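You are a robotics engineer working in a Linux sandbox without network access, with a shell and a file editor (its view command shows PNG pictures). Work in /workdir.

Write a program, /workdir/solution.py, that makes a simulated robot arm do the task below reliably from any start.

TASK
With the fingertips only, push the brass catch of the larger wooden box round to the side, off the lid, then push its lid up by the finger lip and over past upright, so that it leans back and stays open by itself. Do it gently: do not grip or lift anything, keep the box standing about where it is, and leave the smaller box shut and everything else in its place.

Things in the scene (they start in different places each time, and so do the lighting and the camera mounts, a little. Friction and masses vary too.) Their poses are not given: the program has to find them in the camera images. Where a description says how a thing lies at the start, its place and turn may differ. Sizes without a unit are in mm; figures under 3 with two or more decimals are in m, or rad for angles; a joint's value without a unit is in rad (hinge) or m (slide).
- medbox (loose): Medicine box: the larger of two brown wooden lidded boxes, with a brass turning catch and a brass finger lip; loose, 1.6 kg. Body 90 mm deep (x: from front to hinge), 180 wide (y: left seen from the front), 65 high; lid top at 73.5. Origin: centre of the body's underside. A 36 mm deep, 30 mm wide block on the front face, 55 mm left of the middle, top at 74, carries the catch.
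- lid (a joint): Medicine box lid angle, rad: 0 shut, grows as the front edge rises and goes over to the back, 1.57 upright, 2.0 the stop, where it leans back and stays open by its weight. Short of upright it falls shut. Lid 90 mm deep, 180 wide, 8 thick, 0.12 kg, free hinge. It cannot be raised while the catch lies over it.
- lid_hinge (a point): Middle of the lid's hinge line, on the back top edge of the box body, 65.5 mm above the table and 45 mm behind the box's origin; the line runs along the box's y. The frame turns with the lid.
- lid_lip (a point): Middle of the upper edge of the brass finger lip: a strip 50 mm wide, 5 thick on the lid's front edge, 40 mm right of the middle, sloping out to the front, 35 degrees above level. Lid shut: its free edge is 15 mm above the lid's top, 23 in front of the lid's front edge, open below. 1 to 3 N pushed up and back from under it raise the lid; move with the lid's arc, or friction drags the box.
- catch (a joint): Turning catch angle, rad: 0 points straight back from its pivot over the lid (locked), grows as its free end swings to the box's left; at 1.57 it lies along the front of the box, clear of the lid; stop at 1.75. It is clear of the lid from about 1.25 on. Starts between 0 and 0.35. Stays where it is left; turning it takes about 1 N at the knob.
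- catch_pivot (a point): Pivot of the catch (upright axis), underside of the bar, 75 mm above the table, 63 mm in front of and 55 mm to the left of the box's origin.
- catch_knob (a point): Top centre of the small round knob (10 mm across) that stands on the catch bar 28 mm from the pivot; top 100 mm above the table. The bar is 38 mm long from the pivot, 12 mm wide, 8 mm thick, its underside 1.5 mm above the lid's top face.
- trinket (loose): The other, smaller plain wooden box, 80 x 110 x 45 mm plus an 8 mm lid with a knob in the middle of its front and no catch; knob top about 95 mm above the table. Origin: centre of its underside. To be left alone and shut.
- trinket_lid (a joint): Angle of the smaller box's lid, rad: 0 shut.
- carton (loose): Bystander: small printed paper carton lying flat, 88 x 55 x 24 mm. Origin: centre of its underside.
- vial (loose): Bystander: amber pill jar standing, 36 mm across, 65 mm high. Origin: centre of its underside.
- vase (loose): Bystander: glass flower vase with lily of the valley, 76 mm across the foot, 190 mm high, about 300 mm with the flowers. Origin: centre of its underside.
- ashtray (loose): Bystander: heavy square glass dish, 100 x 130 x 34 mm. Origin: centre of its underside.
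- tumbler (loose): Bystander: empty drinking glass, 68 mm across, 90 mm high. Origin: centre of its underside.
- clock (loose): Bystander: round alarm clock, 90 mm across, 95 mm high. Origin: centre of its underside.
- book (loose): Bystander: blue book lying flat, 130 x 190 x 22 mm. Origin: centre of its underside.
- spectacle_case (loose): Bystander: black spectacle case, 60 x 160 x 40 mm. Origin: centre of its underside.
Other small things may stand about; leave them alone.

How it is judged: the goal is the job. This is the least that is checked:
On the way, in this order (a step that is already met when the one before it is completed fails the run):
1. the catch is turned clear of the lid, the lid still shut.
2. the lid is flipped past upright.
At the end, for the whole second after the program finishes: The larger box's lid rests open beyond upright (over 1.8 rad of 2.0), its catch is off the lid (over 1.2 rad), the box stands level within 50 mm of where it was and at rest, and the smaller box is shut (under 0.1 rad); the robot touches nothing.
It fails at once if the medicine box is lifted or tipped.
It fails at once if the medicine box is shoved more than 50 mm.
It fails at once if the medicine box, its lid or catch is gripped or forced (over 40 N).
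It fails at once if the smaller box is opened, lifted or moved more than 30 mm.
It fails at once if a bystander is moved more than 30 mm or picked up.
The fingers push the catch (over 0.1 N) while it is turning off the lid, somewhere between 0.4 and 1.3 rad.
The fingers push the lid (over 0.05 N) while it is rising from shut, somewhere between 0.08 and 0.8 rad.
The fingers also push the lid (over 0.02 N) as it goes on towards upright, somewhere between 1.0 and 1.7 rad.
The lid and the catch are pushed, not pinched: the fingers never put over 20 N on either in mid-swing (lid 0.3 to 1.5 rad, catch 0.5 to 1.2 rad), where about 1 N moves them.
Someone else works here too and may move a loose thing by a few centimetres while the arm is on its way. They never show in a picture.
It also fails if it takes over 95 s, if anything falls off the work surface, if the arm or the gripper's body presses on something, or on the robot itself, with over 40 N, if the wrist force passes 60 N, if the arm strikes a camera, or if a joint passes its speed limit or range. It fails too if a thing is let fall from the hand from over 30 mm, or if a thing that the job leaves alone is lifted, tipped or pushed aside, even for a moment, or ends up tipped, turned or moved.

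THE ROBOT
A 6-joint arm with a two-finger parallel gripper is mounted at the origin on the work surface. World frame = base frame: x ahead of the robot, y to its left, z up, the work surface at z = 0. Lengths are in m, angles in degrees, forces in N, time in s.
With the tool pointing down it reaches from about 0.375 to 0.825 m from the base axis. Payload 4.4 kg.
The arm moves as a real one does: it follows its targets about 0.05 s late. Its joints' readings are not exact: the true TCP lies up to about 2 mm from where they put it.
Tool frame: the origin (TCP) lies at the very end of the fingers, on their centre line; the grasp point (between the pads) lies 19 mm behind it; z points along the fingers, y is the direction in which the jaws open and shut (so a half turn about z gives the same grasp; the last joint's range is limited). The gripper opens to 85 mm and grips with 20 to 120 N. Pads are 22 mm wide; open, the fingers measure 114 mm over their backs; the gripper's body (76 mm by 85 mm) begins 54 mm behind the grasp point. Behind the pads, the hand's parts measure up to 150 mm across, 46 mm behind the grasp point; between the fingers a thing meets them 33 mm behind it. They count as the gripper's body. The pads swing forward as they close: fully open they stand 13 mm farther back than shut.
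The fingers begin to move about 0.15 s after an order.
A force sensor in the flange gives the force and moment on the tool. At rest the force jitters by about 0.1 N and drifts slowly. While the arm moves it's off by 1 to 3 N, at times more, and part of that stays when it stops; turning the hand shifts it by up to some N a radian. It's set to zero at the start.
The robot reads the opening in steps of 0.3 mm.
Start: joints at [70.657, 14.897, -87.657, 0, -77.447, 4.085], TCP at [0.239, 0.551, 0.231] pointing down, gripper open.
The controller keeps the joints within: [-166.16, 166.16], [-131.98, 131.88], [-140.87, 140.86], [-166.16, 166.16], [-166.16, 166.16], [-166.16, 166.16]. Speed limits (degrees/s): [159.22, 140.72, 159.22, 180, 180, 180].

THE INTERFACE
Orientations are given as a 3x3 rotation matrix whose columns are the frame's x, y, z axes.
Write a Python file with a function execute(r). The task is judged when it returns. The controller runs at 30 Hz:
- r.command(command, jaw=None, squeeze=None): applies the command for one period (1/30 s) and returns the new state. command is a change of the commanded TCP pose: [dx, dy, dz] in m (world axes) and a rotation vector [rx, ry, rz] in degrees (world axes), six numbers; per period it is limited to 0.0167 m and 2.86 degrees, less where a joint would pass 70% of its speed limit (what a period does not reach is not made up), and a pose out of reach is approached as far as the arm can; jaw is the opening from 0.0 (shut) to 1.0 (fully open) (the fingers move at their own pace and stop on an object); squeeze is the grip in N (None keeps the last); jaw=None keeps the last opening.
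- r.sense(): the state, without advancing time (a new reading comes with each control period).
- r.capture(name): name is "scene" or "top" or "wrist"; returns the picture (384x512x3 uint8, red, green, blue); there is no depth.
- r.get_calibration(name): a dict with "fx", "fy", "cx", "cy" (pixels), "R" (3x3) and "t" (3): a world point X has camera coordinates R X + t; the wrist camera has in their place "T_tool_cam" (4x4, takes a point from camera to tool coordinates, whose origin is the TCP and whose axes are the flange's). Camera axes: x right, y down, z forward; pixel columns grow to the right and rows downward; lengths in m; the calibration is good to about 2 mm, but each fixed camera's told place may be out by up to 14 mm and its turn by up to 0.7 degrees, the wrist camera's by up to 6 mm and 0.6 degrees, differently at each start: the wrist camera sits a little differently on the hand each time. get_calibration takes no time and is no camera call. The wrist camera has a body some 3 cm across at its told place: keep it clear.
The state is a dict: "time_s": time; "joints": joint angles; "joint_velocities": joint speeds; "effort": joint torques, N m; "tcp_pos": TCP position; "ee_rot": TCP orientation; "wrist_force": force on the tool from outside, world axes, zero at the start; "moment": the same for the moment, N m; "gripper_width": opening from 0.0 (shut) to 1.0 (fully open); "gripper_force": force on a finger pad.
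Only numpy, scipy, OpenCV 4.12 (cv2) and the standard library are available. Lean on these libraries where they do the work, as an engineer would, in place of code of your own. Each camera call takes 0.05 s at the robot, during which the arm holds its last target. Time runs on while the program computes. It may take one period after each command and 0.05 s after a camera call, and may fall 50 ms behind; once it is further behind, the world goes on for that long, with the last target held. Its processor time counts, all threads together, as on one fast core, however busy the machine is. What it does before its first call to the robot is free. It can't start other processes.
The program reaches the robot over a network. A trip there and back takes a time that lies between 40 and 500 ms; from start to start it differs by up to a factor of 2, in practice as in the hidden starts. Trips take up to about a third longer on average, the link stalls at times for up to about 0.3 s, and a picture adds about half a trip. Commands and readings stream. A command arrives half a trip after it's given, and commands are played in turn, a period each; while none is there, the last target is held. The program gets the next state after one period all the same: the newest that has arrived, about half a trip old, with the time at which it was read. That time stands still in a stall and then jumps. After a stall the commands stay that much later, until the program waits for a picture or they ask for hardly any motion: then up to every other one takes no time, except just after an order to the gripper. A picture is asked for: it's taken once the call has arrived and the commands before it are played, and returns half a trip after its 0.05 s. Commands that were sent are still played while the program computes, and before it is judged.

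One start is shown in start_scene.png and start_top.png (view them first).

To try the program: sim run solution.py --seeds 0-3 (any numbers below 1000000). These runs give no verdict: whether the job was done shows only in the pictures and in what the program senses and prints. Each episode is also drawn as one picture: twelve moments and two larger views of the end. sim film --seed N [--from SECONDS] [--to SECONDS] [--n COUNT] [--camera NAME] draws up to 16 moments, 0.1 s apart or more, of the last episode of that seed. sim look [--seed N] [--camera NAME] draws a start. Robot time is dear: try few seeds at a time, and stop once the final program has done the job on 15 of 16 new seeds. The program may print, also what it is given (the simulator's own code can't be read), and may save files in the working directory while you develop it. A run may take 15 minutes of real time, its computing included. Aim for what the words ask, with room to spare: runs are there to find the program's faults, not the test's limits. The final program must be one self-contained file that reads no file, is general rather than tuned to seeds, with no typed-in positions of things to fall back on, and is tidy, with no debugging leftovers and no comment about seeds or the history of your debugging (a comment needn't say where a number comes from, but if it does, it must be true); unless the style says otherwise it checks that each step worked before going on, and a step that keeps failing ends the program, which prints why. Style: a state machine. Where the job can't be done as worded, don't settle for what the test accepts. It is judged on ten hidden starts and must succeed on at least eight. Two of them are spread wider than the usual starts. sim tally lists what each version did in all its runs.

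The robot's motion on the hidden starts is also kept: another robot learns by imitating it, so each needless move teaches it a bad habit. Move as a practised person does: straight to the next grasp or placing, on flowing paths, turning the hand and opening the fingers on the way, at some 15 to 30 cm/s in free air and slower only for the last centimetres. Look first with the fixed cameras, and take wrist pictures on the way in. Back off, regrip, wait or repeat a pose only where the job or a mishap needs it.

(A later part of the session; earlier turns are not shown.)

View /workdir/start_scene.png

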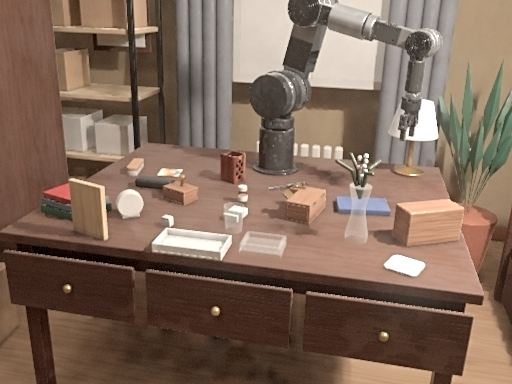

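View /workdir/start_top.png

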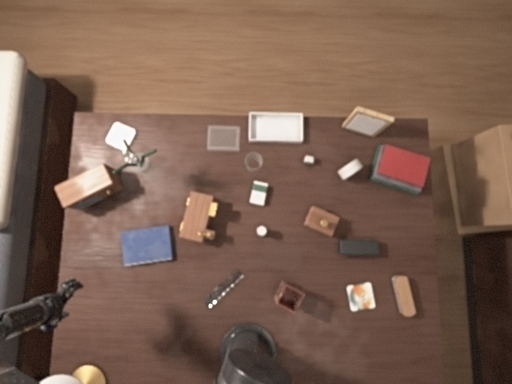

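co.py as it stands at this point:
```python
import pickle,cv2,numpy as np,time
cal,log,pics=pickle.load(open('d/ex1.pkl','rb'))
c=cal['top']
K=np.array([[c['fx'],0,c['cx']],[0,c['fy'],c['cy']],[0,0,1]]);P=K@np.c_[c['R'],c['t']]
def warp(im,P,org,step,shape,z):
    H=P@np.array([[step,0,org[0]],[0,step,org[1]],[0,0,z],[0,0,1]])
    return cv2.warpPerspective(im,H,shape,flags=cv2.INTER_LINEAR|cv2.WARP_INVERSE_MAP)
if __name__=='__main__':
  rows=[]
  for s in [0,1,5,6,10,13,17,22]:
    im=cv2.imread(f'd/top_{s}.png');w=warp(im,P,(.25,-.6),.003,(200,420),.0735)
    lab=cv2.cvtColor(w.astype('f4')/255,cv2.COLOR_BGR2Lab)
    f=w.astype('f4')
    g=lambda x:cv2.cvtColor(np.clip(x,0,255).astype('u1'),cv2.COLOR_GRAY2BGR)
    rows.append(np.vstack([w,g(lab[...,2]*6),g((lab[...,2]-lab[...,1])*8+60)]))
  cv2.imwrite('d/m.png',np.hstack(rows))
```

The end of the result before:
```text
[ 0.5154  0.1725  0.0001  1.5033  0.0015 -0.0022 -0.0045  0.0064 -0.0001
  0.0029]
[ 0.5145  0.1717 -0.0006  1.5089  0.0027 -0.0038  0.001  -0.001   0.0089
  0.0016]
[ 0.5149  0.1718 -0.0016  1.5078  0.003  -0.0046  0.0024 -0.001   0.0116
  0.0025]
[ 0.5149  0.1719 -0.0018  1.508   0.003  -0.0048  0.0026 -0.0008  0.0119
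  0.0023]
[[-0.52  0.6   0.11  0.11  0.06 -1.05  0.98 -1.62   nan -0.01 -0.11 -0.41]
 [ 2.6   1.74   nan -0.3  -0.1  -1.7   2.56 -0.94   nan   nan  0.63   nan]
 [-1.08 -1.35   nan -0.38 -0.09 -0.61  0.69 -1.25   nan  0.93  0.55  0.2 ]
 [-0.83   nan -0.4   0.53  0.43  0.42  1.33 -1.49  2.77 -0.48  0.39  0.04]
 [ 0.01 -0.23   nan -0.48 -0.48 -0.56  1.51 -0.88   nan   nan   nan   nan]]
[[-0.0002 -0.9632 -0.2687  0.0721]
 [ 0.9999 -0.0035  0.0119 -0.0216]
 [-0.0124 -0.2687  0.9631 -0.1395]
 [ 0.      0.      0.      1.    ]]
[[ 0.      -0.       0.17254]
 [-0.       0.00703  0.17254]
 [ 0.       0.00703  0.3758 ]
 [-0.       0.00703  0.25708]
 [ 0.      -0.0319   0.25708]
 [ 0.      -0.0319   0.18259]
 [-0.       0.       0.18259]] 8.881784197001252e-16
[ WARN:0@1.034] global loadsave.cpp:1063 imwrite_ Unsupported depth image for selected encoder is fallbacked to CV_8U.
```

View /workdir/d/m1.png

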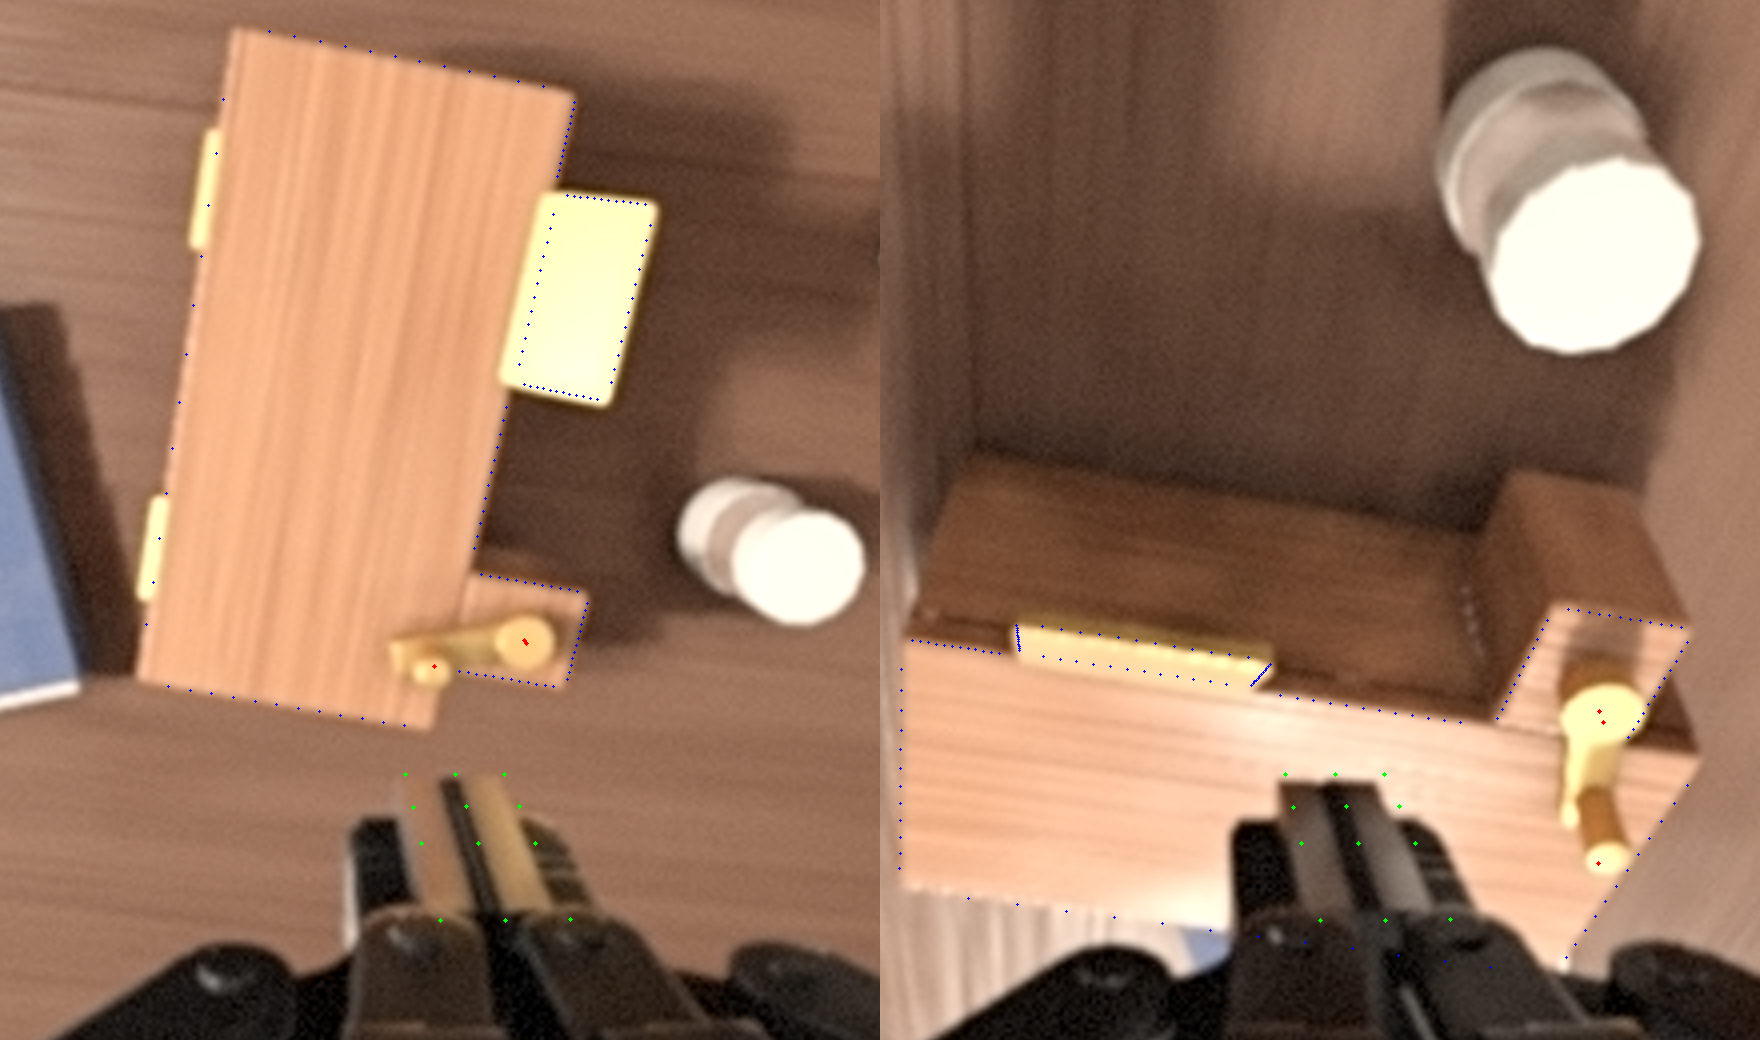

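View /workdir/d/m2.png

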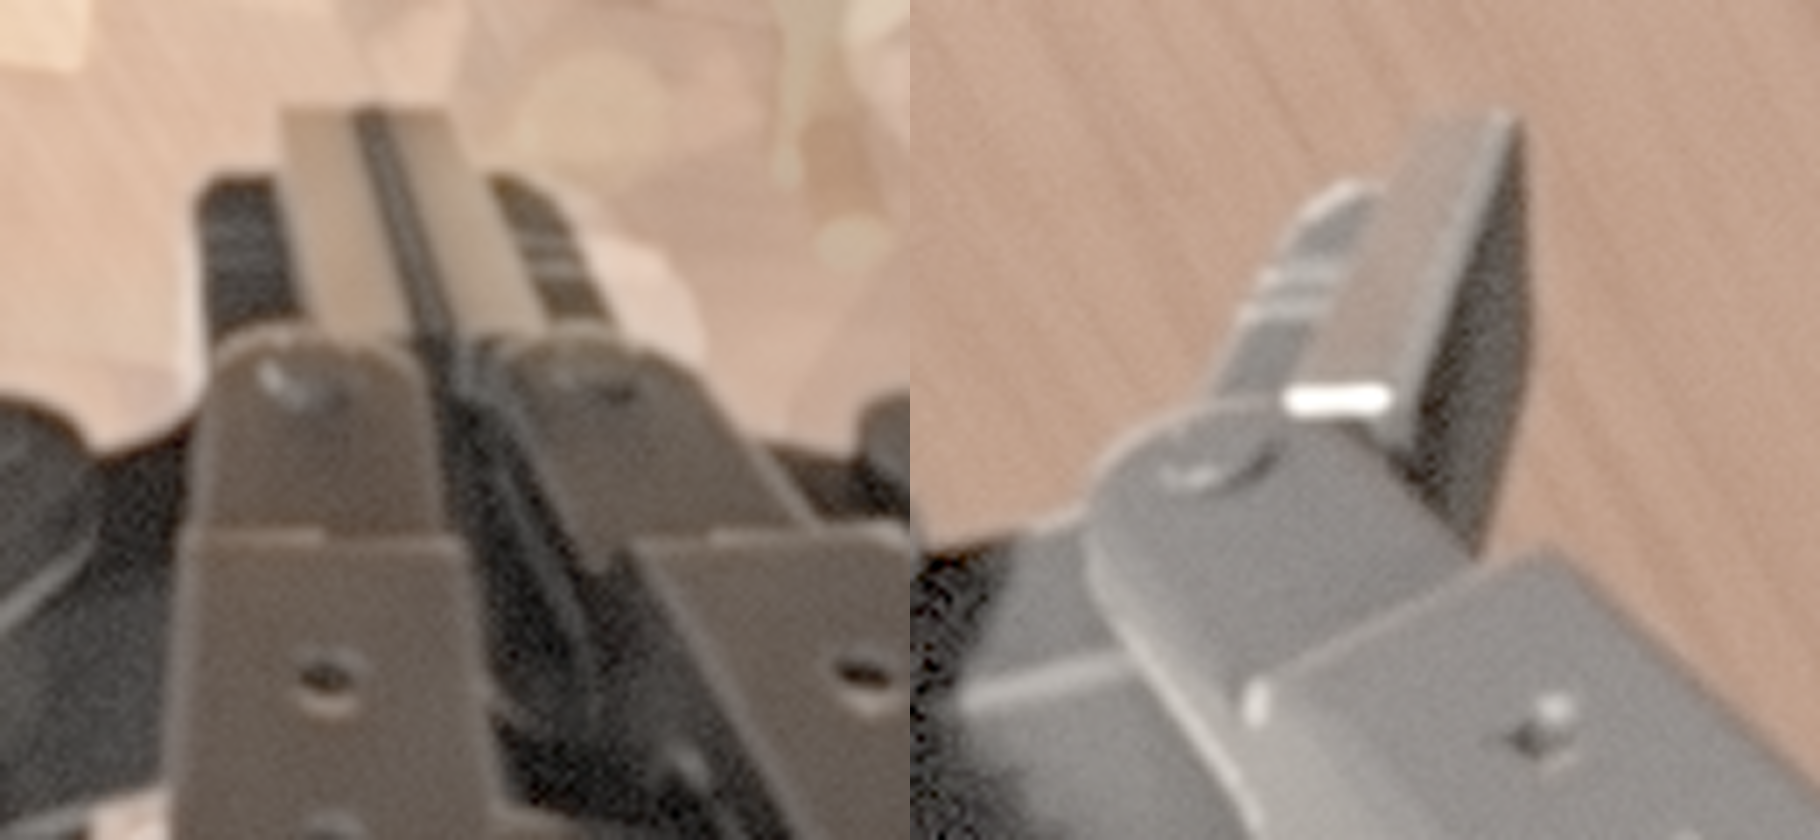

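```bash
cd /workdir; cat > fi.py <<'E'
import pickle,cv2,numpy as np
from scipy.ndimage import map_coordinates as mc
np.set_printoptions(precision=1,suppress=True)
cal,log,pics=pickle.load(open('d/ex1.pkl','rb'))
c=cal['wrist'];K=np.array([[c['fx'],0,c['cx']],[0,c['fy'],c['cy']],[0,0,1]]);T=np.load('d/cam0.npy')
m=np.mean([pics[i][1] for i in (3,4,5,6,9)],0).astype('f4');L=m.mean(2)
f=lambda X,Y:(240+(X+.5)/7-.5,220+(Y+.5)/7-.5)
segs=[(f(285,107),f(440,107),11),(f(357,120),f(415,320),11),(f(387,120),f(450,320),11),(f(197,215),f(209,340),6.5),(f(220,177),f(270,175),6.5),(f(497,177),f(533,180),6.5),(f(570,220),f(610,315),6.5),
((228,283),(110,355),13.5),((392,286),(490,342),13.5)]
im=cv2.resize((255*(m[220:,40:,::-1]/255)**.6).astype('u1'),None,fx=4,fy=4,interpolation=cv2.INTER_CUBIC)
R=[]
for a,b,x in segs:
    a,b=np.array(a,float),np.array(b,float);n=(b-a)[::-1]*[1,-1]/np.linalg.norm(b-a);t=np.linspace(0,1,15);w=5 if x>12 else 1.5;o=np.arange(-w,w,.05)
    q=a+t[:,None,None]*(b-a)+o[None,:,None]*n;s=lambda q:mc(L,[q[...,1],q[...,0]],order=3)
    g=s(q+n*.5)-s(q-n*.5);e=o[abs(g).argmax(1)];p=np.polyfit(t,e,1) if np.linalg.norm(b-a)>12 else [0,np.median(e)];a=a+n*p[1];b=b+n*(p[0]+p[1]);R.append((a,b,x))
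    print(a,b,e.std(),np.sign(g[7,abs(g[7]).argmax()]))
    cv2.line(im,*[tuple(np.int32((u-[40,220]+.5)*4)) for u in(a,b)],(0,255,0))
def bp(u,x): d=T[:3,:3]@np.linalg.solve(K,[*u,1]);return (T[:3,3]+d*(x/1000-T[0,3])/d[0])*1000
tip=(R[0][0]+R[0][1])/2;tip[0]=f(361,107)[0]
d=T[:3,:3]@np.linalg.solve(K,[*tip,1]);hit=T[:3,3]-d*T[2,3]/d[2];print('hit',hit*1000);T[:3,3]+=[.011,0,0]-hit
for a,b,x in R: print(bp(a,x),bp(b,x))
for u in [(66,384),(100,352),(225,279),(255,272),(264,243),(277,240),(277,232),(306,232),(309,240),(322,246),(338,274),(385,276),(512,348)]: print(bp(u,11))
cv2.imwrite('d/m.png',im)
E
python3 fi.py
```

View /workdir/d/m.png

```text
[280.3 234.7] [302.4 234.7] 0.12498888839501794 1.0
[289.8 236.9] [298.1 265.5] 0.10780641085864164 -1.0
[295.  236.7] [304.7 265. ] 0.26004273153122803 1.0
[267.3 250.3] [268.7 268.2] 0.16950909513454843 -1.0
[271.  244.5] [278.1 244.2] 0.08524474568362955 1.0
[310.6 244.4] [315.8 244.8] 0.45404356129732304 1.0
[320.7 251.1] [327.1 264.4] 0.26985592864012153 1.0
[225.5 278.9] [108.7 352.8] 0.7140183626645876 -1.0
[395.2 280.4] [486.9 347.5] 4.302885336866658 -1.0
hit [10.1 -1.1  0. ]
[11.  -5.8  0.1] [11.   6.1 -0.1]
[11.  -1.1 -2.9] [ 11.   -1.3 -32.2]
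[11.   1.7 -2.6] [ 11.    1.6 -31.9]
[  6.5 -13.3  -9.2] [  6.5 -13.5 -26.6]
[  6.5 -11.   -2.5] [ 6.5 -7.1 -2.2]
[ 6.5 10.2 -2.6] [ 6.5 12.9 -3.1]
[  6.5  13.8 -10.4] [  6.5  13.7 -23.6]
[ 13.5 -31.  -46. ] [ 13.5 -58.2 -79.9]
[ 13.5  32.6 -47.8] [ 13.5  41.5 -79.4]
[ 11.  -65.4 -86.5]
[ 11.  -62.3 -77.1]
[ 11.  -31.6 -42.1]
[ 11.  -19.8 -37.2]
[ 11. -15. -10.]
[11.  -8.2 -6.6]
[11.  -7.3  3.7]
[11.   8.7  3.5]
[11.   8.3 -6.8]
[ 11.   13.4 -13.8]
[ 11.   13.9 -39.1]
[ 11.   32.2 -40.8]
[ 11.   50.9 -77.2]
```

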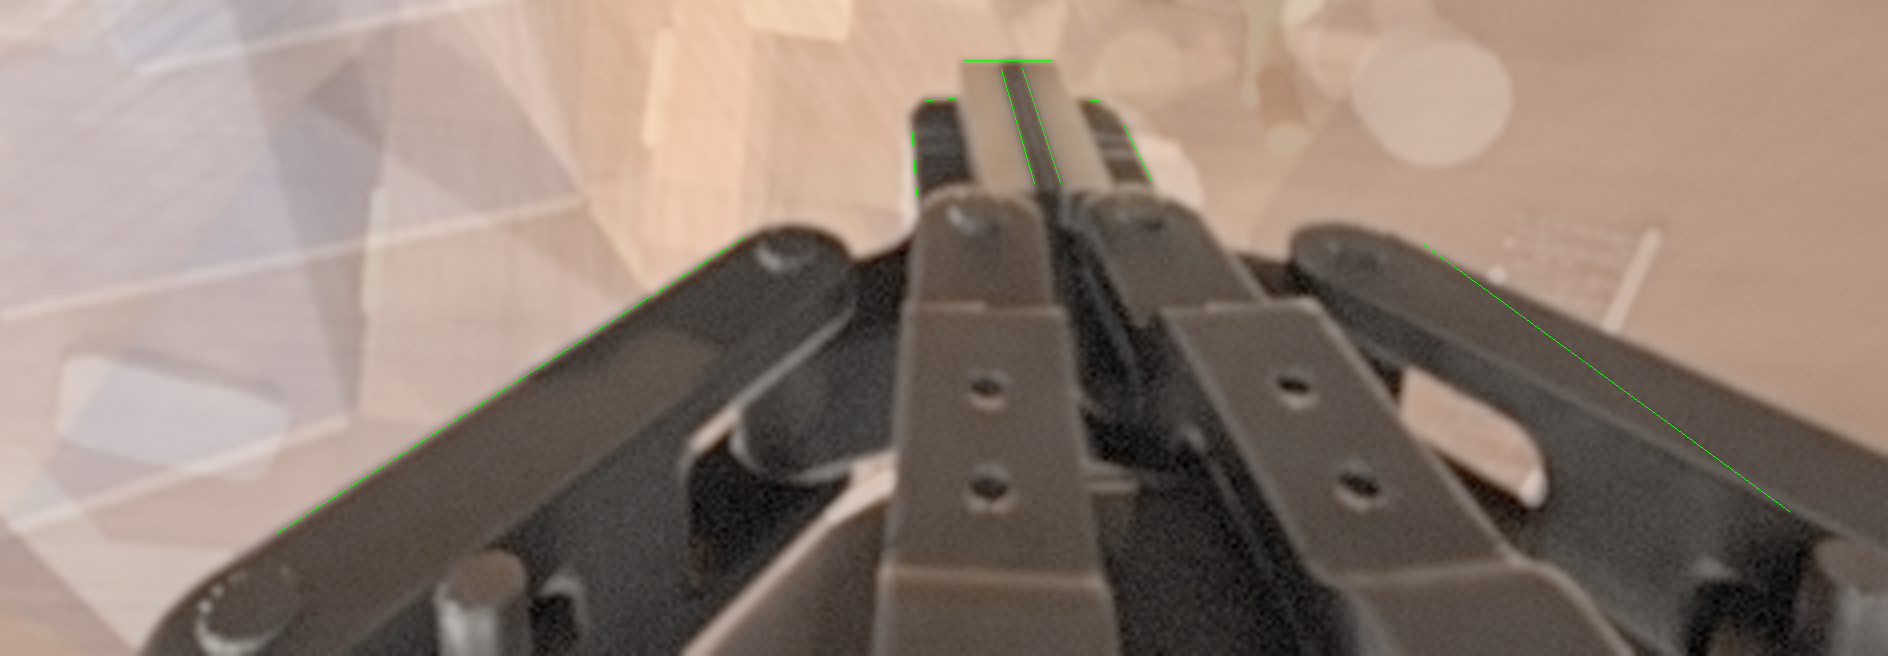

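```bash
cd /workdir; cat > solution.py <<'E'
"""Open the medicine box with the shut fingertips: swing its catch aside, then push its lid over.

The fixed cameras give a rough place for the box and the flowers.  Wrist pictures, matched with
an edge model of the box, give its exact place and show whether each push has worked.
Lengths are in m and angles in rad; tables written in mm are scaled by MM.
Box frame: x from the front to the hinge, y to the left, z up.  A box pose is (x, y, yaw).
A hand pose is (x, y, z, heading of the tool's x axis, tilt about x, tilt about y).
"""
import itertools
from collections import Counter, namedtuple

import cv2
import numpy as np
from scipy.spatial.transform import Rotation

MM = 1e-3
RATE = 30

# The box
LID_TOP = 73.5 * MM
HINGE = np.array([45, 0, 65.5]) * MM
LIP_EDGE = np.array([-70.9, -40, 84.4]) * MM      # middle of the lip's lower free edge, lid shut
LIP_SLOPE = np.radians(35)
LID_STOP = 2.0
PIVOT = np.array([-63, 55, 0]) * MM
KNOB_ARM, KNOB_RADIUS = 28 * MM, 5 * MM
LID_EDGES = MM * np.array([
    [(-45, -90, 73.5), (44, -90, 73.5)], [(44, -90, 73.5), (44, 90, 73.5)],
    [(44, 90, 73.5), (-45, 90, 73.5)], [(-45, 90, 73.5), (-45, 72, 73.5)],
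    [(-45, 38, 73.5), (-45, -13, 73.5)], [(-45, -67, 73.5), (-45, -90, 73.5)]])
LIP_EDGES = MM * np.array([
    [(-68.5, -65, 88.5), (-68.5, -15, 88.5)], [(-43, -65, 73.5), (-43, -15, 73.5)],
    [(-68.5, -65, 88.5), (-45, -65, 73.5)], [(-68.5, -15, 88.5), (-45, -15, 73.5)]])
BLOCK_EDGES = MM * np.array([
    [(-81, 40, 74), (-81, 70, 74)], [(-81, 40, 74), (-45, 40, 74)], [(-81, 70, 74), (-45, 70, 74)]])
LID_UNDERSIDE_EDGES = MM * np.array([
    [(-45, -90, 65.5), (35, -90, 65.5)], [(-45, 90, 65.5), (35, 90, 65.5)],
    [(-45, 90, 73.5), (-45, -13, 73.5)], [(-45, -67, 73.5), (-45, -90, 73.5)],
    [(-70.9, -65, 84.4), (-47, -65, 67.7)], [(-70.9, -15, 84.4), (-47, -15, 67.7)],
    [(-68.5, -65, 88.5), (-68.5, -15, 88.5)]])

# The shut hand, in the tool frame
PAD_HALF_WIDTH = 11 * MM
FINGER_EDGES = MM * np.array([       # one finger as the wrist camera sees it, dark on one hand
    [(11, 6, 0), (11, 0, 0)], [(11, 1.4, -32), (11, 1.4, -3)],
    [(6.5, 11, -2.4), (6.5, 7.5, -2.4)], [(6.5, 13.6, -24), (6.5, 13.6, -10)],
    [(13.5, 36.5, -52.8), (13.5, 31.1, -46)]])
HAND_OUTLINE = MM * np.array([(11, 9, 4), (11, 9, -6), (11, 15, -8), (11, 18, -36), (11, 33, -39),
                              (11, 72, -84), (11, 72, -110)])
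HAND_BALLS = MM * np.array([         # centre and radius
    (0, 0, -20, 18), (0, 40, -75, 30), (0, -40, -75, 30), (0, 0, -115, 52), (0, 0, -170, 48),
    (0, 0, -230, 48), (0, 0, -290, 52), (69, -17, -142, 28)])
DOWN = np.diag([1.0, -1.0, -1.0])

# The arm
SHOULDER_HEIGHT, UPPER_ARM, FOREARM, WRIST_TO_TCP = 0.3451, 0.3758, 0.5142, 0.3652
ELBOW_OFFSET, WRIST_OFFSET = 0.0211, -0.0638
ELBOW_RANGE = np.radians([20, 137])
LAST_JOINT_RANGE = np.radians(160)

# The moves
FREE_SPEED, NEAR_SPEED, CATCH_SPEED, LID_SPEED = 0.28, 0.15, 0.045, 0.10
TURN_SPEED = np.radians(72)
CATCH_HEIGHT = 87 * MM
CATCH_GOAL, CATCH_CLEAR = 1.56, 1.36
LID_GOAL = 1.74
VASE_RADIUS, VASE_HEIGHT, VASE_ROOM = 0.075, 0.30, 0.025
BUMP_FORCE = 12.0

MIN_SHAPE_MATCH, MIN_EDGE_MATCH, MIN_FINGER_MATCH = 0.4, 0.45, 0.3
MAX_TRIES = 3


class Failure(Exception):
    """The job cannot go on."""


# ---------------------------------------------------------------- geometry

def turn(axis, angle):
    return Rotation.from_euler(axis, angle).as_matrix()


def frame(rot, pos):
    result = np.eye(4)
    result[:3, :3], result[:3, 3] = rot, pos
    return result


def box_frame(box):
    return frame(turn("z", box[2]), [box[0], box[1], 0])


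def apply(matrix, points):
    return points @ matrix[:3, :3].T + matrix[:3, 3]


def project(camera, points):
    rays = apply(camera, points)
    return rays[..., :2] / rays[..., 2:]


def nearest_turn(angle, reference):
    return angle + 2 * np.pi * np.round((reference - angle) / (2 * np.pi))


def swing_lid(points, angle):
    return (points - HINGE) @ turn("y", angle).T + HINGE


def hand_pose(pos, rot, heading_near):
    along = rot[:, 2]
    axis = np.cross([0, 0, -1], along)
    tilt = axis / np.sinc(np.arccos(np.clip(-along[2], -1, 1)) / np.pi)
    side = Rotation.from_rotvec(-tilt).apply(rot[:, 0])
    return np.r_[pos, nearest_turn(np.arctan2(side[1], side[0]), heading_near), tilt[:2]]


def hand_rotations(poses):
    tilt = Rotation.from_rotvec(np.c_[poses[:, 4:], np.zeros(len(poses))])
    return tilt * Rotation.from_euler("z", poses[:, 3]) * Rotation.from_matrix(DOWN)


def unit(vectors):
    return vectors / np.linalg.norm(vectors, axis=-1, keepdims=True)


def grid(*axes):
    return np.array(list(itertools.product(*axes)))


# ---------------------------------------------------------------- vision

def lens(calibration):
    c = calibration
    return np.array([[c["fx"], 0, c["cx"]], [0, c["fy"], c["cy"]], [0, 0, 1]])


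def to_lab(image):
    return cv2.cvtColor(image.astype(np.float32) / 255, cv2.COLOR_RGB2Lab)


def sample(image, pixels):
    """Image values at the given pixels, zero outside the picture."""
    places = pixels.reshape(-1, pixels.shape[-2], 2).astype(np.float32)
    values = cv2.remap(image, places, None, cv2.INTER_LINEAR)
    return values.reshape(pixels.shape[:-1] + image.shape[2:])


def slopes(channel):
    smooth = cv2.GaussianBlur(channel, (0, 0), 0.7)
    return np.dstack([cv2.Sobel(smooth, cv2.CV_32F, dx, 1 - dx, scale=1 / 8) for dx in (1, 0)])


def edge_points(edges, piece_length):
    """Cut edges into short pieces: three points on each piece, and a step along it."""
    points, steps = [], []
    for start, end in edges:
        count = max(1, round(np.linalg.norm(end - start) / piece_length))
        share = (np.arange(3 * count) + 0.5) / (3 * count)
        points.append(start + share[:, None] * (end - start))
        steps.append(np.tile(unit(end - start) * MM, (3 * count, 1)))
    return np.vstack(points), np.vstack(steps)


def edge_normals(camera, points, steps):
    along = unit(project(camera, points + steps) - project(camera, points))
    return along[..., ::-1] * [1, -1]


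class ShapeFinder:
    """Finds the box's outline by its yellowish colour, in a picture flattened onto the lid's plane."""
    STEP = 5 * MM
    YAWS = np.radians(np.arange(0, 360, 7.5))

    def __init__(self):
        offsets = np.arange(-25, 26) * self.STEP
        cells = np.dstack(np.meshgrid(offsets, offsets))
        self.kernels, self.lips = [], []
        for yaw in self.YAWS:
            local = cells @ turn("z", yaw)[:2, :2] / MM
            lid, block, lip = (np.max(abs(local - centre) - half, axis=2) * MM for centre, half in
                               [((0, 0), (45, 90)), ((-63, 55), (18, 15)), ((-57, -40), (12, 25))])
            distance = np.minimum.reduce([lid, block, lip])
            inside = np.clip(0.5 - distance / self.STEP, 0, 1)
            around = np.clip(0.5 - (distance - 0.02) / self.STEP, 0, 1) - inside
            self.kernels.append((inside / inside.sum() - around / around.sum()).astype(np.float32))
            self.lips.append(self.kernels[-1] * (lip < 0))

    def find(self, lab, camera, corner, size, allowed, visible=None):
        """The best (match, box pose), then the best with the box facing the other way."""
        cells = np.dstack(np.meshgrid(*(c + np.arange(0, s, self.STEP) for c, s in zip(corner, size))))
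        pixels = project(camera, np.dstack([cells, np.full(cells.shape[:2], LID_TOP)]))
        flat = sample(lab, pixels)
        seen = sample(np.ones(lab.shape[:2], np.float32) if visible is None else visible, pixels) > 0.99
        table = np.percentile(flat[seen, 2], 40)
        wood = np.where(seen, np.clip((flat[..., 2] - table - 2) / 7, 0, 1), 0.3).astype(np.float32)
        glare = (flat[..., 0] > 92) * (1 - wood)      # the brass lip may shine white
        match = np.array([cv2.filter2D(wood, -1, kernel, borderType=cv2.BORDER_CONSTANT)
                          for kernel in self.kernels]) * allowed(cells)
        best = np.unravel_index(match.argmax(), match.shape)
        nearby = np.linalg.norm(cells - cells[best[1:]], axis=2) < 0.03
        count = len(self.YAWS)
        found = []
        for middle in (best[0], best[0] + count // 2):
            indices = (middle + np.arange(-1, 2)) % count
            local = nearby * np.array([
                match[i] + cv2.filter2D(glare, -1, self.lips[i], borderType=cv2.BORDER_CONSTANT)
                for i in indices])
            i, row, col = np.unravel_index(local.argmax(), local.shape)
            found.append((local.max(), np.r_[cells[row, col], self.YAWS[indices[i]]]))
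        return sorted(found, key=lambda item: -item[0])


def find_vase(views):
    """Where green leaves stand high above the table in both fixed cameras, or None."""
    points = np.stack(np.meshgrid(np.arange(0.2, 0.95, 0.01), np.arange(-0.75, 0.75, 0.01),
                                  np.arange(0.19, VASE_HEIGHT, 0.02), indexing="ij"), axis=-1)
    leaves = np.ones(points.shape[:3], np.float32)
    for lab, camera in views:
        green = ((lab[..., 1] < 0.5) & (lab[..., 2] > 4) & (lab[..., 0] < 65)).astype(np.float32)
        leaves *= sample(cv2.dilate(green, np.ones((5, 5))), project(camera, points.reshape(
            len(points), -1, 3))).reshape(leaves.shape)
    density = cv2.GaussianBlur(leaves.sum(axis=2), (0, 0), 4)
    if density.max() < 0.1:
        return None
    return points[np.unravel_index(density.argmax(), density.shape)][0, :2]


class WristView:
    """A wrist picture.  The camera's place on the hand is corrected by the fingertips in it."""

    def __init__(self, image, state, calibration):
        self.lab = to_lab(image)
        self.lens = lens(calibration)
        self.mount = np.array(calibration["T_tool_cam"], float)
        self.hand = frame(state["ee_rot"], state["tcp_pos"])
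        self.finger_match = self._align_with_fingers()
        outline = np.vstack([HAND_OUTLINE, HAND_OUTLINE[::-1] * [1, -1, 1]])
        self.visible = np.ones(image.shape[:2], np.float32)
        cv2.fillPoly(self.visible, [project(self._tool_camera(), outline).round().astype(np.int32)], 0)
        self.slopes = np.dstack([slopes(self.lab[..., 0]), 1.5 * slopes(self.lab[..., 2])])
        self.slopes *= self.visible[..., None]

    def _tool_camera(self):
        return self.lens @ np.linalg.inv(self.mount)[:3]

    def _line_of_sight(self):
        return unit([PAD_HALF_WIDTH, 0, 0] - self.mount[:3, 3])

    def _align_with_fingers(self):
        mirrored = FINGER_EDGES[:, ::-1] * [1, -1, 1]
        points, steps = edge_points(np.vstack([FINGER_EDGES, mirrored]), 4 * MM)
        darkening = slopes(np.log(self.lab[..., 0] + 10))
        sight = self._line_of_sight()
        across = unit(np.cross(sight, [0, 1, 0]))
        basis = np.array([across, np.cross(sight, across)])
        for span, count in ((9 * MM, 31), (0.6 * MM, 9)):
            shifts = grid(*[np.linspace(-span, span, count)] * 2) @ basis
            camera = self._tool_camera()
            contrast = np.sum(sample(darkening, project(camera, points - shifts[:, None]))
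                              * edge_normals(camera, points, steps), axis=-1)
            match = np.mean(contrast / (abs(contrast) + 0.08), axis=1)
            self.mount[:3, 3] += shifts[match.argmax()]
        return match.max()

    def camera(self, box=(0, 0, 0)):
        return self._tool_camera() @ np.linalg.inv(self.hand) @ box_frame(box)

    def _edge_strength(self, pixels, normals):
        """From 0 to 1 for each piece of edge."""
        values = sample(self.slopes, pixels)
        normals = normals.astype(np.float32)
        power = 0
        for channel in (0, 2):
            across = values[..., channel] * normals[..., 0] + values[..., channel + 1] * normals[..., 1]
            power = power + ((across[..., 0::3] + across[..., 1::3] + across[..., 2::3]) / 3) ** 2
        strength = np.sqrt(power)
        return strength / (strength + 3)

    def edge_match(self, box, edges, piece_length=10 * MM, slack=0):
        """How well the visible part of the edges shows in the picture, to within slack pixels."""
        points, steps = edge_points(edges, piece_length)
        camera = self.camera(box)
        pixels, normals = project(camera, points), edge_normals(camera, points, steps)
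        seen = sample(self.visible, pixels).reshape(-1, 3).min(axis=1) > 0.99
        shifts = np.arange(-slack, slack + 1)[:, None, None]
        strength = self._edge_strength(pixels + shifts * normals, normals).max(axis=0)
        return strength[seen].sum() / max(seen.sum(), len(seen) / 3)

    def fit_box(self, guess):
        """Refine a box pose, together with the camera's place along its line of sight.

        Returns (match, box pose, camera shift).
        """
        edges = np.vstack([LID_EDGES, LIP_EDGES, BLOCK_EDGES])
        points, steps = edge_points(edges, 12 * MM)
        camera = self.camera()
        sight = self.hand[:3, :3] @ self._line_of_sight()
        normals = edge_normals(self.camera(guess), points, steps)
        best = np.r_[guess, 0]
        for spacing, reach in (((1.5 * MM, 1.5 * MM, 0.02, 4 * MM), (6, 6, 5, 0)),
                               ((1 * MM, 1 * MM, 0.01, 2.5 * MM), (2, 2, 2, 3)),
                               ((0.3 * MM, 0.3 * MM, 0.004, 1 * MM), (2, 2, 2, 1))):
            xs, ys, yaws, depths = (b + s * np.arange(-n, n + 1) for b, s, n in zip(best, spacing, reach))
            moves = grid(xs, ys, depths)
            offsets = (moves * [1, 1, 0] - moves[:, 2:] * sight) @ camera[:, :3].T
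            match = []
            for yaw in yaws:
                rays = (apply(camera, points @ turn("z", yaw).T) + offsets[:, None]).astype(np.float32)
                match.append(self._edge_strength(rays[..., :2] / rays[..., 2:], normals).mean(axis=1))
            match = np.array(match) - 0.01 * (moves[:, 2] / (5 * MM)) ** 2
            i, j = np.unravel_index(match.argmax(), match.shape)
            best = np.r_[moves[j, :2], yaws[i], moves[j, 2]]
        shifted = edges - best[3] * sight @ turn("z", best[2])
        return self.edge_match(best[:3], shifted, slack=1), best[:3], best[3] * self._line_of_sight()

    def locate_box(self, finder, expected):
        """Search for the box around where it is expected.  Returns (match, box pose)."""
        guesses = finder.find(self.lab, self.camera(), expected[:2] - 0.2, (0.4, 0.4),
                              lambda cells: np.linalg.norm(cells - expected[:2], axis=2) < 0.1,
                              self.visible)
        return self.settle_box([guess for _, guess in guesses])

    def settle_box(self, guesses):
        match, box, shift = max((self.fit_box(guess) for guess in guesses), key=lambda fit: fit[0])
        if match >= MIN_EDGE_MATCH:
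            self.mount[:3, 3] += shift
        return match, box

    def catch_angle(self, box):
        """The angle at which the catch's edges and its brass colour fit the picture best."""
        rim = np.linspace(0, 2 * np.pi, 7)
        knob = np.c_[KNOB_ARM + KNOB_RADIUS * np.cos(rim), KNOB_RADIUS * np.sin(rim), np.full(7, 0.1)]
        bar = MM * np.array([(10, 6, 83), (38, 6, 83), (38, -6, 83), (10, -6, 83)])
        edges = np.vstack([np.stack([line[:-1], line[1:]], axis=1) for line in (knob, bar)])
        points, steps = edge_points(edges, 7 * MM)
        surface = MM * np.vstack([grid(range(14, 37, 3), (-3, 0, 3), [83]),
                                  grid((26, 28, 30), (-2, 0, 2), [100])])
        angles = np.arange(-0.1, 1.85, 0.025)
        turns = turn("z", angles).transpose(0, 2, 1)
        camera = self.camera(box)
        points, steps = points @ turns + PIVOT, steps @ turns
        outline = self._edge_strength(project(camera, points), edge_normals(camera, points, steps))
        colour = sample(self.lab, project(camera, surface @ turns + PIVOT))
        hue = np.degrees(np.arctan2(colour[..., 2], colour[..., 1]))
        brass = np.clip((hue - 60) / 20, 0, 1)
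        return angles[np.argmax(outline.mean(axis=1) + 0.5 * brass.mean(axis=1))]

    def lid_matches(self, box):
        """How well the picture fits an open lid, and how well a shut one."""
        return (self.edge_match(box, swing_lid(LID_UNDERSIDE_EDGES, LID_STOP), slack=3),
                self.edge_match(box, np.vstack([LIP_EDGES, LID_EDGES]), slack=3))


# ---------------------------------------------------------------- paths

# side: +1 if the wrist camera ends up on the hinge side of the fingers, -1 if on the front side
# heading: the hand's heading at the lip; tilt, lean: its slant there, forwards and sideways
Style = namedtuple("Style", "side heading tilt lean")


class Paths:
    """The hand's waypoints, as (pose, speed), for one box pose and one way of holding the hand."""

    def __init__(self, box, style):
        self.box, self.style = box_frame(box), style
        self.heading = nearest_turn(box[2] + (0 if style.side > 0 else np.pi), style.heading)

    def _upright(self, point, heading_offset=0.0):
        return np.r_[apply(self.box, np.asarray(point)), self.heading + heading_offset, 0, 0]

    def _slanted(self, point):
        side, _, tilt, lean = self.style
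        rot = (self.box[:3, :3] @ turn("y", -tilt) @ turn("x", lean)
               @ np.diag([side, side, 1]) @ DOWN)
        return hand_pose(apply(self.box, np.asarray(point)), rot, self.heading)

    def _behind_knob(self, angle, gap=0.0, height=CATCH_HEIGHT):
        """The flat of the fingertips faces the knob, turning a little less than the catch."""
        facing = 0.25 + 0.78 * angle
        knob = PIVOT + KNOB_ARM * np.array([np.cos(angle), np.sin(angle), 0])
        push = np.array([-np.sin(facing), np.cos(facing), 0])
        point = knob - (KNOB_RADIUS + PAD_HALF_WIDTH + gap) * push + [0, 0, height]
        return self._upright(point, facing - np.pi / 2)

    def view_of_box(self):
        point = (-25, 55, 165) if self.style.side > 0 else (-15, -48, 165)
        return self._upright(MM * np.array(point), 0.35 - np.pi / 2)

    def view_of_lip(self):
        return self._upright(MM * np.array((-82, 0, 150) if self.style.side > 0 else (-25, 10, 150)))

    def catch_stroke(self, start):
        path = [(self._behind_knob(start, 14 * MM, 0.115), NEAR_SPEED),
                (self._behind_knob(start, 9 * MM), 0.08)]
        path += [(self._behind_knob(angle), CATCH_SPEED) for angle in np.linspace(start, CATCH_GOAL, 10)]
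        return path + [(self._behind_knob(CATCH_GOAL), CATCH_SPEED),
                       (self._behind_knob(CATCH_GOAL, 10 * MM, 0.115), 0.08),
                       (self.view_of_lip(), NEAR_SPEED)]

    def lid_stroke(self):
        """Slide the fingertips in under the lip and follow its arc.

        The lip's edge first rides on the flat of the fingers.  They rise a little faster than
        it does, so that friction helps to lift it.  Later their ends push on its underside.
        """
        tilt = self.style.tilt
        face = np.array([np.cos(tilt), 0, np.sin(tilt)])

        def under_lip(angle, depth, gap=0.0):
            slant = min(tilt, np.pi / 2 - LIP_SLOPE - angle)
            tip = swing_lid(LIP_EDGE, angle) + depth * np.array([np.sin(slant), 0, -np.cos(slant)])
            return self._slanted(tip - (PAD_HALF_WIDTH + gap) * face)

        path = [(under_lip(0, -15 * MM, 9 * MM), NEAR_SPEED),
                (under_lip(0, 29 * MM, 6 * MM), 0.09),
                (under_lip(0, 29 * MM, 2.5 * MM), 0.02)]
        for angle in np.linspace(0, LID_GOAL, 20):
            depth = np.interp(angle, [0, 0.6], [24 * MM, 14 * MM])
            path.append((under_lip(angle, depth), np.interp(angle, [0, 0.5], [0.04, LID_SPEED])))
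        away = (10, -35, 220) if self.style.side > 0 else (45, -35, 225)
        return path + [(self._slanted(MM * np.array(away)), NEAR_SPEED)]


def joint_excess(poses):
    """How far the poses take the elbow or the last joint out of its working range."""
    rots = hand_rotations(poses).as_matrix()
    along = rots[:, :, 2]
    pitch_axis = unit(np.cross([0, 0, 1], poses[:, :3]))
    for _ in range(5):
        wrist = poses[:, :3] - WRIST_TO_TCP * along - WRIST_OFFSET * pitch_axis
        radius = np.sqrt(np.sum(wrist[:, :2] ** 2, axis=1) - ELBOW_OFFSET ** 2)
        base = np.arctan2(wrist[:, 1], wrist[:, 0]) - np.arctan2(ELBOW_OFFSET, radius)
        height = wrist[:, 2] - SHOULDER_HEIGHT
        cosine = (radius ** 2 + height ** 2 - UPPER_ARM ** 2 - FOREARM ** 2) / (2 * UPPER_ARM * FOREARM)
        elbow = np.arccos(np.clip(cosine, -1, 1))
        pitch = np.arctan2(radius, height) + np.arctan2(UPPER_ARM * np.sin(elbow),
                                                        FOREARM + UPPER_ARM * np.cos(elbow))
        forearm = np.c_[np.sin(pitch) * np.cos(base), np.sin(pitch) * np.sin(base), np.cos(pitch)]
        pitch_axis = unit(np.cross(forearm, along))
    last = np.arctan2(-np.sum(pitch_axis * rots[:, :, 0], axis=1),
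                      -np.sum(pitch_axis * rots[:, :, 1], axis=1))
    last = nearest_turn(last, base - poses[:, 3])
    return max(0, ELBOW_RANGE[0] - elbow.min(), elbow.max() - ELBOW_RANGE[1],
               abs(last).max() - LAST_JOINT_RANGE)


def vase_clearance(poses, vase):
    if vase is None:
        return np.inf
    centres = poses[:, None, :3] + HAND_BALLS[:, :3] @ hand_rotations(poses).as_matrix().transpose(0, 2, 1)
    beside = np.linalg.norm(centres[..., :2] - vase, axis=-1) - VASE_RADIUS
    above = centres[..., 2] - VASE_HEIGHT
    distance = np.where((beside > 0) & (above > 0), np.hypot(beside, above), np.maximum(beside, above))
    return np.min(distance - HAND_BALLS[:, 3])


def choose_paths(box, vase, heading):
    """The paths with the least turning and slant that the arm can follow clear of the flowers."""
    options = []
    for side, turns, tilt, lean in itertools.product((1, -1), (-1, 0, 1), (20, 15, 10), (0, -13, 13, -25, 25)):
        at_lip = nearest_turn(box[2] + (0 if side > 0 else np.pi), heading) + 2 * np.pi * turns
        effort = abs(at_lip - 0.7 - heading) + 0.6 * (side < 0) + 0.05 * (20 - tilt) + 0.03 * abs(lean)
        options.append((effort, Style(side, at_lip, np.radians(tilt), np.radians(lean))))
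    best, best_room = None, -np.inf
    for _, style in sorted(options):
        if abs(style.heading - 0.7 - np.arctan2(box[1], box[0])) > LAST_JOINT_RANGE:
            continue
        paths = Paths(box, style)
        poses = np.array([paths.view_of_box()] + [pose for pose, _ in paths.catch_stroke(0) + paths.lid_stroke()])
        if joint_excess(poses) > 0:
            continue
        room = vase_clearance(poses, vase)
        if room >= VASE_ROOM:
            return paths
        if room > best_room + 3 * MM:
            best, best_room = paths, room
    if best is None:
        raise Failure("the box is out of the arm's reach")
    return best


def free_path(start, goal, vase):
    """Straight to the goal, or bowed towards the arm's base just enough to pass the flowers."""
    share = np.linspace(0, 1, 13)[:, None]
    line = start + share * (goal - start)
    inward = -np.r_[unit(line[6, :2]), 0, 0, 0, 0]
    room = min(2 * VASE_ROOM, vase_clearance(line[[0, -1]], vase) - MM)
    for bow in np.arange(0, 0.1, 0.02):
        poses = line + bow * np.sin(np.pi * share) * inward
        if vase_clearance(poses, vase) >= room:
            break
    return [(pose, FREE_SPEED) for pose in poses[1:]]


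def timed(start, path, blend):
    """One pose per control period along the path, with its ends and corners eased over blend seconds."""
    poses = np.array([start] + [pose for pose, _ in path])
    steps = np.diff(poses, axis=0)
    durations = np.maximum(np.linalg.norm(steps[:, :3], axis=1) / [speed for _, speed in path],
                           np.linalg.norm(steps[:, 3:], axis=1) / TURN_SPEED)
    times = np.r_[0, np.cumsum(np.maximum(durations, 1e-3) + 0.12 * (durations == 0))]
    window = np.hanning(round(blend * RATE) + 2)[1:-1]
    ticks = np.arange(1 - len(window), np.ceil(times[-1] * RATE) + len(window)) / RATE
    return np.column_stack([np.convolve(np.interp(ticks, times, column), window / window.sum(), "valid")
                            for column in poses.T])


class Arm:
    """Streams poses to the robot and keeps account of the commanded pose."""

    def __init__(self, robot):
        self.robot = robot
        self.pose = self._measured()

    def _measured(self):
        state = self.robot.sense()
        joints = np.radians(state["joints"])
        return hand_pose(state["tcp_pos"], np.array(state["ee_rot"]), joints[0] - joints[5])

    def follow(self, path, blend=0.35, guarded=False):
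        """Returns False if a guarded move was cut short by a bump."""
        poses = timed(self.pose, path, blend)
        rots = hand_rotations(poses)
        commands = np.c_[np.diff(poses[:, :3], axis=0), (rots[1:] * rots[:-1].inv()).as_rotvec(degrees=True)]
        forces = []
        for command, self.pose in zip(commands, poses[1:]):
            forces.append(self.robot.command(command, jaw=0.0, squeeze=20)["wrist_force"])
            change = np.linalg.norm(np.subtract(forces[-RATE // 2:], forces[-1]), axis=1).max()
            if guarded and change > BUMP_FORCE:
                return False
        return True

    def look(self):
        image = self.robot.capture("wrist")
        view = WristView(image, self.robot.sense(), self.robot.get_calibration("wrist"))
        measured = self._measured()
        if np.linalg.norm((measured - self.pose) * [1, 1, 1, 0.15, 0.15, 0.15]) > 6 * MM:
            self.pose = measured      # the controller dropped part of a move
        return view


# ---------------------------------------------------------------- the job

class Job:
    """The state machine: each state is a method that returns the next one, or None when done."""

    def __init__(self, robot):
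        self.finder = ShapeFinder()
        self.robot = robot
        self.arm = Arm(robot)
        self.setbacks = Counter()
        self.box = self.vase = self.paths = self.catch = None

    def run(self):
        state = self.survey
        while state is not None:
            state = state()

    def setback(self, reason, retry):
        self.setbacks[reason] += 1
        if self.setbacks[reason] >= MAX_TRIES:
            raise Failure(f"{reason} ({MAX_TRIES} tries)")
        print(f"trying again: {reason}")
        return retry

    def measure(self, search):
        """Update the box's pose and the catch's angle from a wrist picture; False if it is unclear."""
        view = self.arm.look()
        match = 0
        if not search:
            match, box = view.settle_box([self.box])
        if match < MIN_EDGE_MATCH:
            match, box = view.locate_box(self.finder, self.box)
        print(f"box at {box.round(4)}, edge match {match:.2f}, finger match {view.finger_match:.2f}", end="")
        if match < MIN_EDGE_MATCH or view.finger_match < MIN_FINGER_MATCH:
            print()
            return False
        self.box, self.catch = box, view.catch_angle(box)
        print(f", catch at {self.catch:.2f}")
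        return True

    def survey(self):
        views = []
        for name in ("top", "scene"):
            c = self.robot.get_calibration(name)
            views.append((to_lab(self.robot.capture(name)), lens(c) @ np.c_[c["R"], c["t"]]))
        match, self.box = self.finder.find(
            *views[0], (0.1, -0.75), (0.85, 1.5),
            lambda cells: abs(np.linalg.norm(cells, axis=2) - 0.58) < 0.22)[0]
        if match < MIN_SHAPE_MATCH:
            return self.setback("the top camera does not show the box", self.survey)
        self.vase = find_vase(views)
        print(f"box near {self.box.round(3)}, flowers near {self.vase}")
        return self.approach

    def approach(self):
        self.paths = choose_paths(self.box, self.vase, self.arm.pose[3])
        self.arm.follow(free_path(self.arm.pose, self.paths.view_of_box(), self.vase), blend=0.6)
        return self.inspect_box

    def inspect_box(self):
        expected = self.box
        if not self.measure(search=True):
            return self.setback("the wrist camera does not show the box", self.survey)
        if np.cos(self.box[2] - expected[2]) < 0.7:
            return self.setback("the box faces another way than expected", self.approach)
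        self.paths = choose_paths(self.box, self.vase, self.arm.pose[3] + 0.5)
        return self.push_catch

    def push_catch(self):
        if not self.arm.follow(self.paths.catch_stroke(np.clip(self.catch, 0, CATCH_CLEAR)), guarded=True):
            return self.withdraw
        return self.inspect_catch

    def inspect_catch(self):
        if not self.measure(search=False):
            return self.setback("the wrist camera does not show the box", self.approach)
        self.paths = Paths(self.box, self.paths.style)
        if self.catch < CATCH_CLEAR:
            return self.setback("the catch is not clear of the lid", self.push_catch)
        return self.push_lid

    def push_lid(self):
        if not self.arm.follow(self.paths.lid_stroke(), guarded=True):
            return self.withdraw
        return self.inspect_lid

    def inspect_lid(self):
        as_open, as_shut = self.arm.look().lid_matches(self.box)
        print(f"lid match: open {as_open:.2f}, shut {as_shut:.2f}")
        return None

    def withdraw(self):
        back = -0.06 * hand_rotations(self.arm.pose[None]).as_matrix()[0, :, 2]
        self.arm.follow([(self.arm.pose + np.r_[back, 0, 0, 0], 0.08)])
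        return self.setback("the fingers bumped into something", self.approach)


def execute(r):
    try:
        Job(r).run()
        print("done: the catch is aside and the lid stands open")
    except Failure as failure:
        print(f"stopped: {failure}")
E
cat > rec.txt <<'E'


_inner = execute
def execute(r):
    import pickle, time
    class P:
        def __init__(s): s.log=[]; s.pics=[]
        def command(s,c,**k):
            st=r.command(c,**k); s.log.append((np.array(c),st)); return st
        def sense(s): return r.sense()
        def get_calibration(s,n): return r.get_calibration(n)
        def capture(s,n):
            im=r.capture(n); s.pics.append((n,im,r.sense(),len(s.log))); return im
    p=P()
    try: _inner(p)
    finally:
        cal={n:r.get_calibration(n) for n in('top','scene','wrist')}
        name='d/r_%d.pkl'%(time.time()*1000)
        pickle.dump((cal,p.log,p.pics),open(name,'wb')); print(name)
E
cat > t1.py <<'E'
import pickle,time,cv2,numpy as np
from solution import *
np.set_printoptions(precision=4,suppress=True)
cal,log,pics=pickle.load(open('d/ex1.pkl','rb'))
F=ShapeFinder()
views=[(to_lab(p[1]),lens(cal[p[0]])@np.c_[cal[p[0]]['R'],cal[p[0]]['t']]) for p in pics[:2]]
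al=lambda cells: abs(np.linalg.norm(cells, axis=2) - 0.58) < 0.22
t=time.process_time();g=F.find(*views[0],(.1,-.75),(.85,1.5),al);print(g,time.process_time()-t)
t=time.process_time();v=find_vase(views);print(v,time.process_time()-t)
for i in (3,4,5,6,9):
    t=time.process_time();w=WristView(pics[i][1],pics[i][2],cal['wrist']);m0=w.mount[:3,3].copy();m,b=w.locate_box(F,g[0][1]);print(w.finger_match,m0,w.mount[:3,3],m,b,w.catch_angle(b),time.process_time()-t)
co=np.load('d/co.npy')
for s in range(90):
    r=F.find(to_lab(cv2.imread(f'd/top_{s}.png')[...,::-1]),views[0][1],(.1,-.75),(.85,1.5),al);b=r[0][1]
    t=time.process_time();p=choose_paths(b,v,1.16);t=time.process_time()-t
    ps=np.array([q for q,_ in p.catch_stroke(0)+p.lid_stroke()])
    if np.cos(b[2]-co[s,2])<.95 or r[0][0]-r[1][0]<.03 or p.style.lean or p.style.tilt<.3: print(s,b,round(np.cos(b[2]-co[s,2]),2),round(r[0][0],2),round(r[0][0]-r[1][0],3),p.style.side,np.degrees(p.style[1:]),round(vase_clearance(ps,v),3),round(t,2))
ps=np.array([hand_pose(s['tcp_pos'],s['ee_rot'],0) for s in log[::40]])
import solution;solution.LAST_JOINT_RANGE=0
print([np.degrees(joint_excess(p[None])).round(1) for p in ps],[s['joints'][5].round(1) for s in log[::40]])
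E
python3 t1.py
```

```text
[(np.float32(0.7199305), array([0.525 , 0.175 , 1.4399])), (np.float32(0.64308673), array([0.52  , 0.16  , 4.4506]))] 0.32823427399999994
[0.69 0.4 ] 0.012715977999999906
0.2907687010006637 [ 0.0726 -0.0249 -0.1397] [ 0.073  -0.025  -0.1406] 0.7621267636617025 [0.515  0.18   1.5099] 0.32499999999999996 0.18518023099999992
0.34522007661453485 [ 0.0719 -0.0246 -0.14  ] [ 0.071  -0.0242 -0.1378] 0.7862513795190927 [0.5153 0.179  1.5059] 1.5999999999999996 0.1843239860000001
0.1906700085497386 [ 0.0706 -0.0139 -0.1418] [ 0.0702 -0.0138 -0.1409] 0.752257200387808 [0.5105 0.1687 1.5059] -0.1 0.1843077510000004
0.22863040027758266 [ 0.0763 -0.017  -0.1391] [ 0.0778 -0.0174 -0.1423] 0.45504439823211185 [0.5162 0.1547 1.6177] 0.2749999999999999 0.1752486379999998
0.3419260218467008 [ 0.0736 -0.0253 -0.1393] [ 0.0732 -0.0252 -0.1384] 0.7748424823467548 [0.5167 0.1794 1.5059] -0.05000000000000002 0.18312057900000012
2 [0.57   0.295  0.3927] 1.0 0.77 0.113 1 [22.5 20.  13. ] 0.014 0.22
6 [0.53   0.255  3.7961] 1.0 0.75 0.094 -1 [37.5 10.  25. ] -0.001 0.21
12 [ 0.495  -0.095   6.1523] 1.0 0.82 0.145 1 [-7.5 20.  13. ] 0.323 0.06
27 [ 0.625  -0.085   1.7017] -0.99 0.7 0.01 1 [97.5 20.   0. ] 0.304 0.0
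28 [0.585 0.125 3.927] 1.0 0.76 0.111 -1 [ 45.  20. -25.] 0.037 0.04
29 [0.48   0.255  2.8798] 1.0 0.75 0.091 1 [165.  20. -13.] 0.034 0.01
42 [0.615  0.19   4.1888] 1.0 0.73 0.115 -1 [60. 10. 25.] -0.019 0.08
43 [0.585  0.18   4.3197] 1.0 0.78 0.113 -1 [67.5 15.  25. ] 0.031 0.07
47 [0.56  0.14  3.927] 1.0 0.69 0.061 -1 [ 45.  10. -25.] 0.03 0.08
56 [0.585  0.24   1.7017] 1.0 0.78 0.096 1 [ 97.5  20.  -25. ] 0.032 0.05
65 [ 0.53   -0.245   2.0944] -1.0 0.66 0.019 1 [120.  20.   0.] 0.478 0.01
66 [ 0.49   -0.265   4.8433] 0.99 0.66 0.001 -1 [97.5 20.   0. ] 0.424 0.01
68 [0.62   0.215  1.8326] 1.0 0.77 0.094 1 [105.  20. -13.] 0.032 0.02
69 [0.54   0.09   0.5236] -1.0 0.74 0.031 1 [30. 20.  0.] 0.169 0.01
74 [ 0.47   -0.265   5.8905] 1.0 0.79 0.124 1 [-22.5  15.    0. ] 0.473 0.08
77 [ 0.455  -0.185   1.8326] -1.0 0.75 0.023 1 [105.  20.   0.] 0.449 0.01
86 [0.47   0.265  3.4034] 1.0 0.78 0.127 -1 [ 15.  10. -25.] -0.003 0.12
[np.float64(4.1), np.float64(9.5), np.float64(16.9), np.float64(14.8), np.float64(53.6), np.float64(69.2)] [np.float64(4.1), np.float64(9.5), np.float64(17.0), np.float64(14.9), np.float64(53.6), np.float64(69.2)]
```

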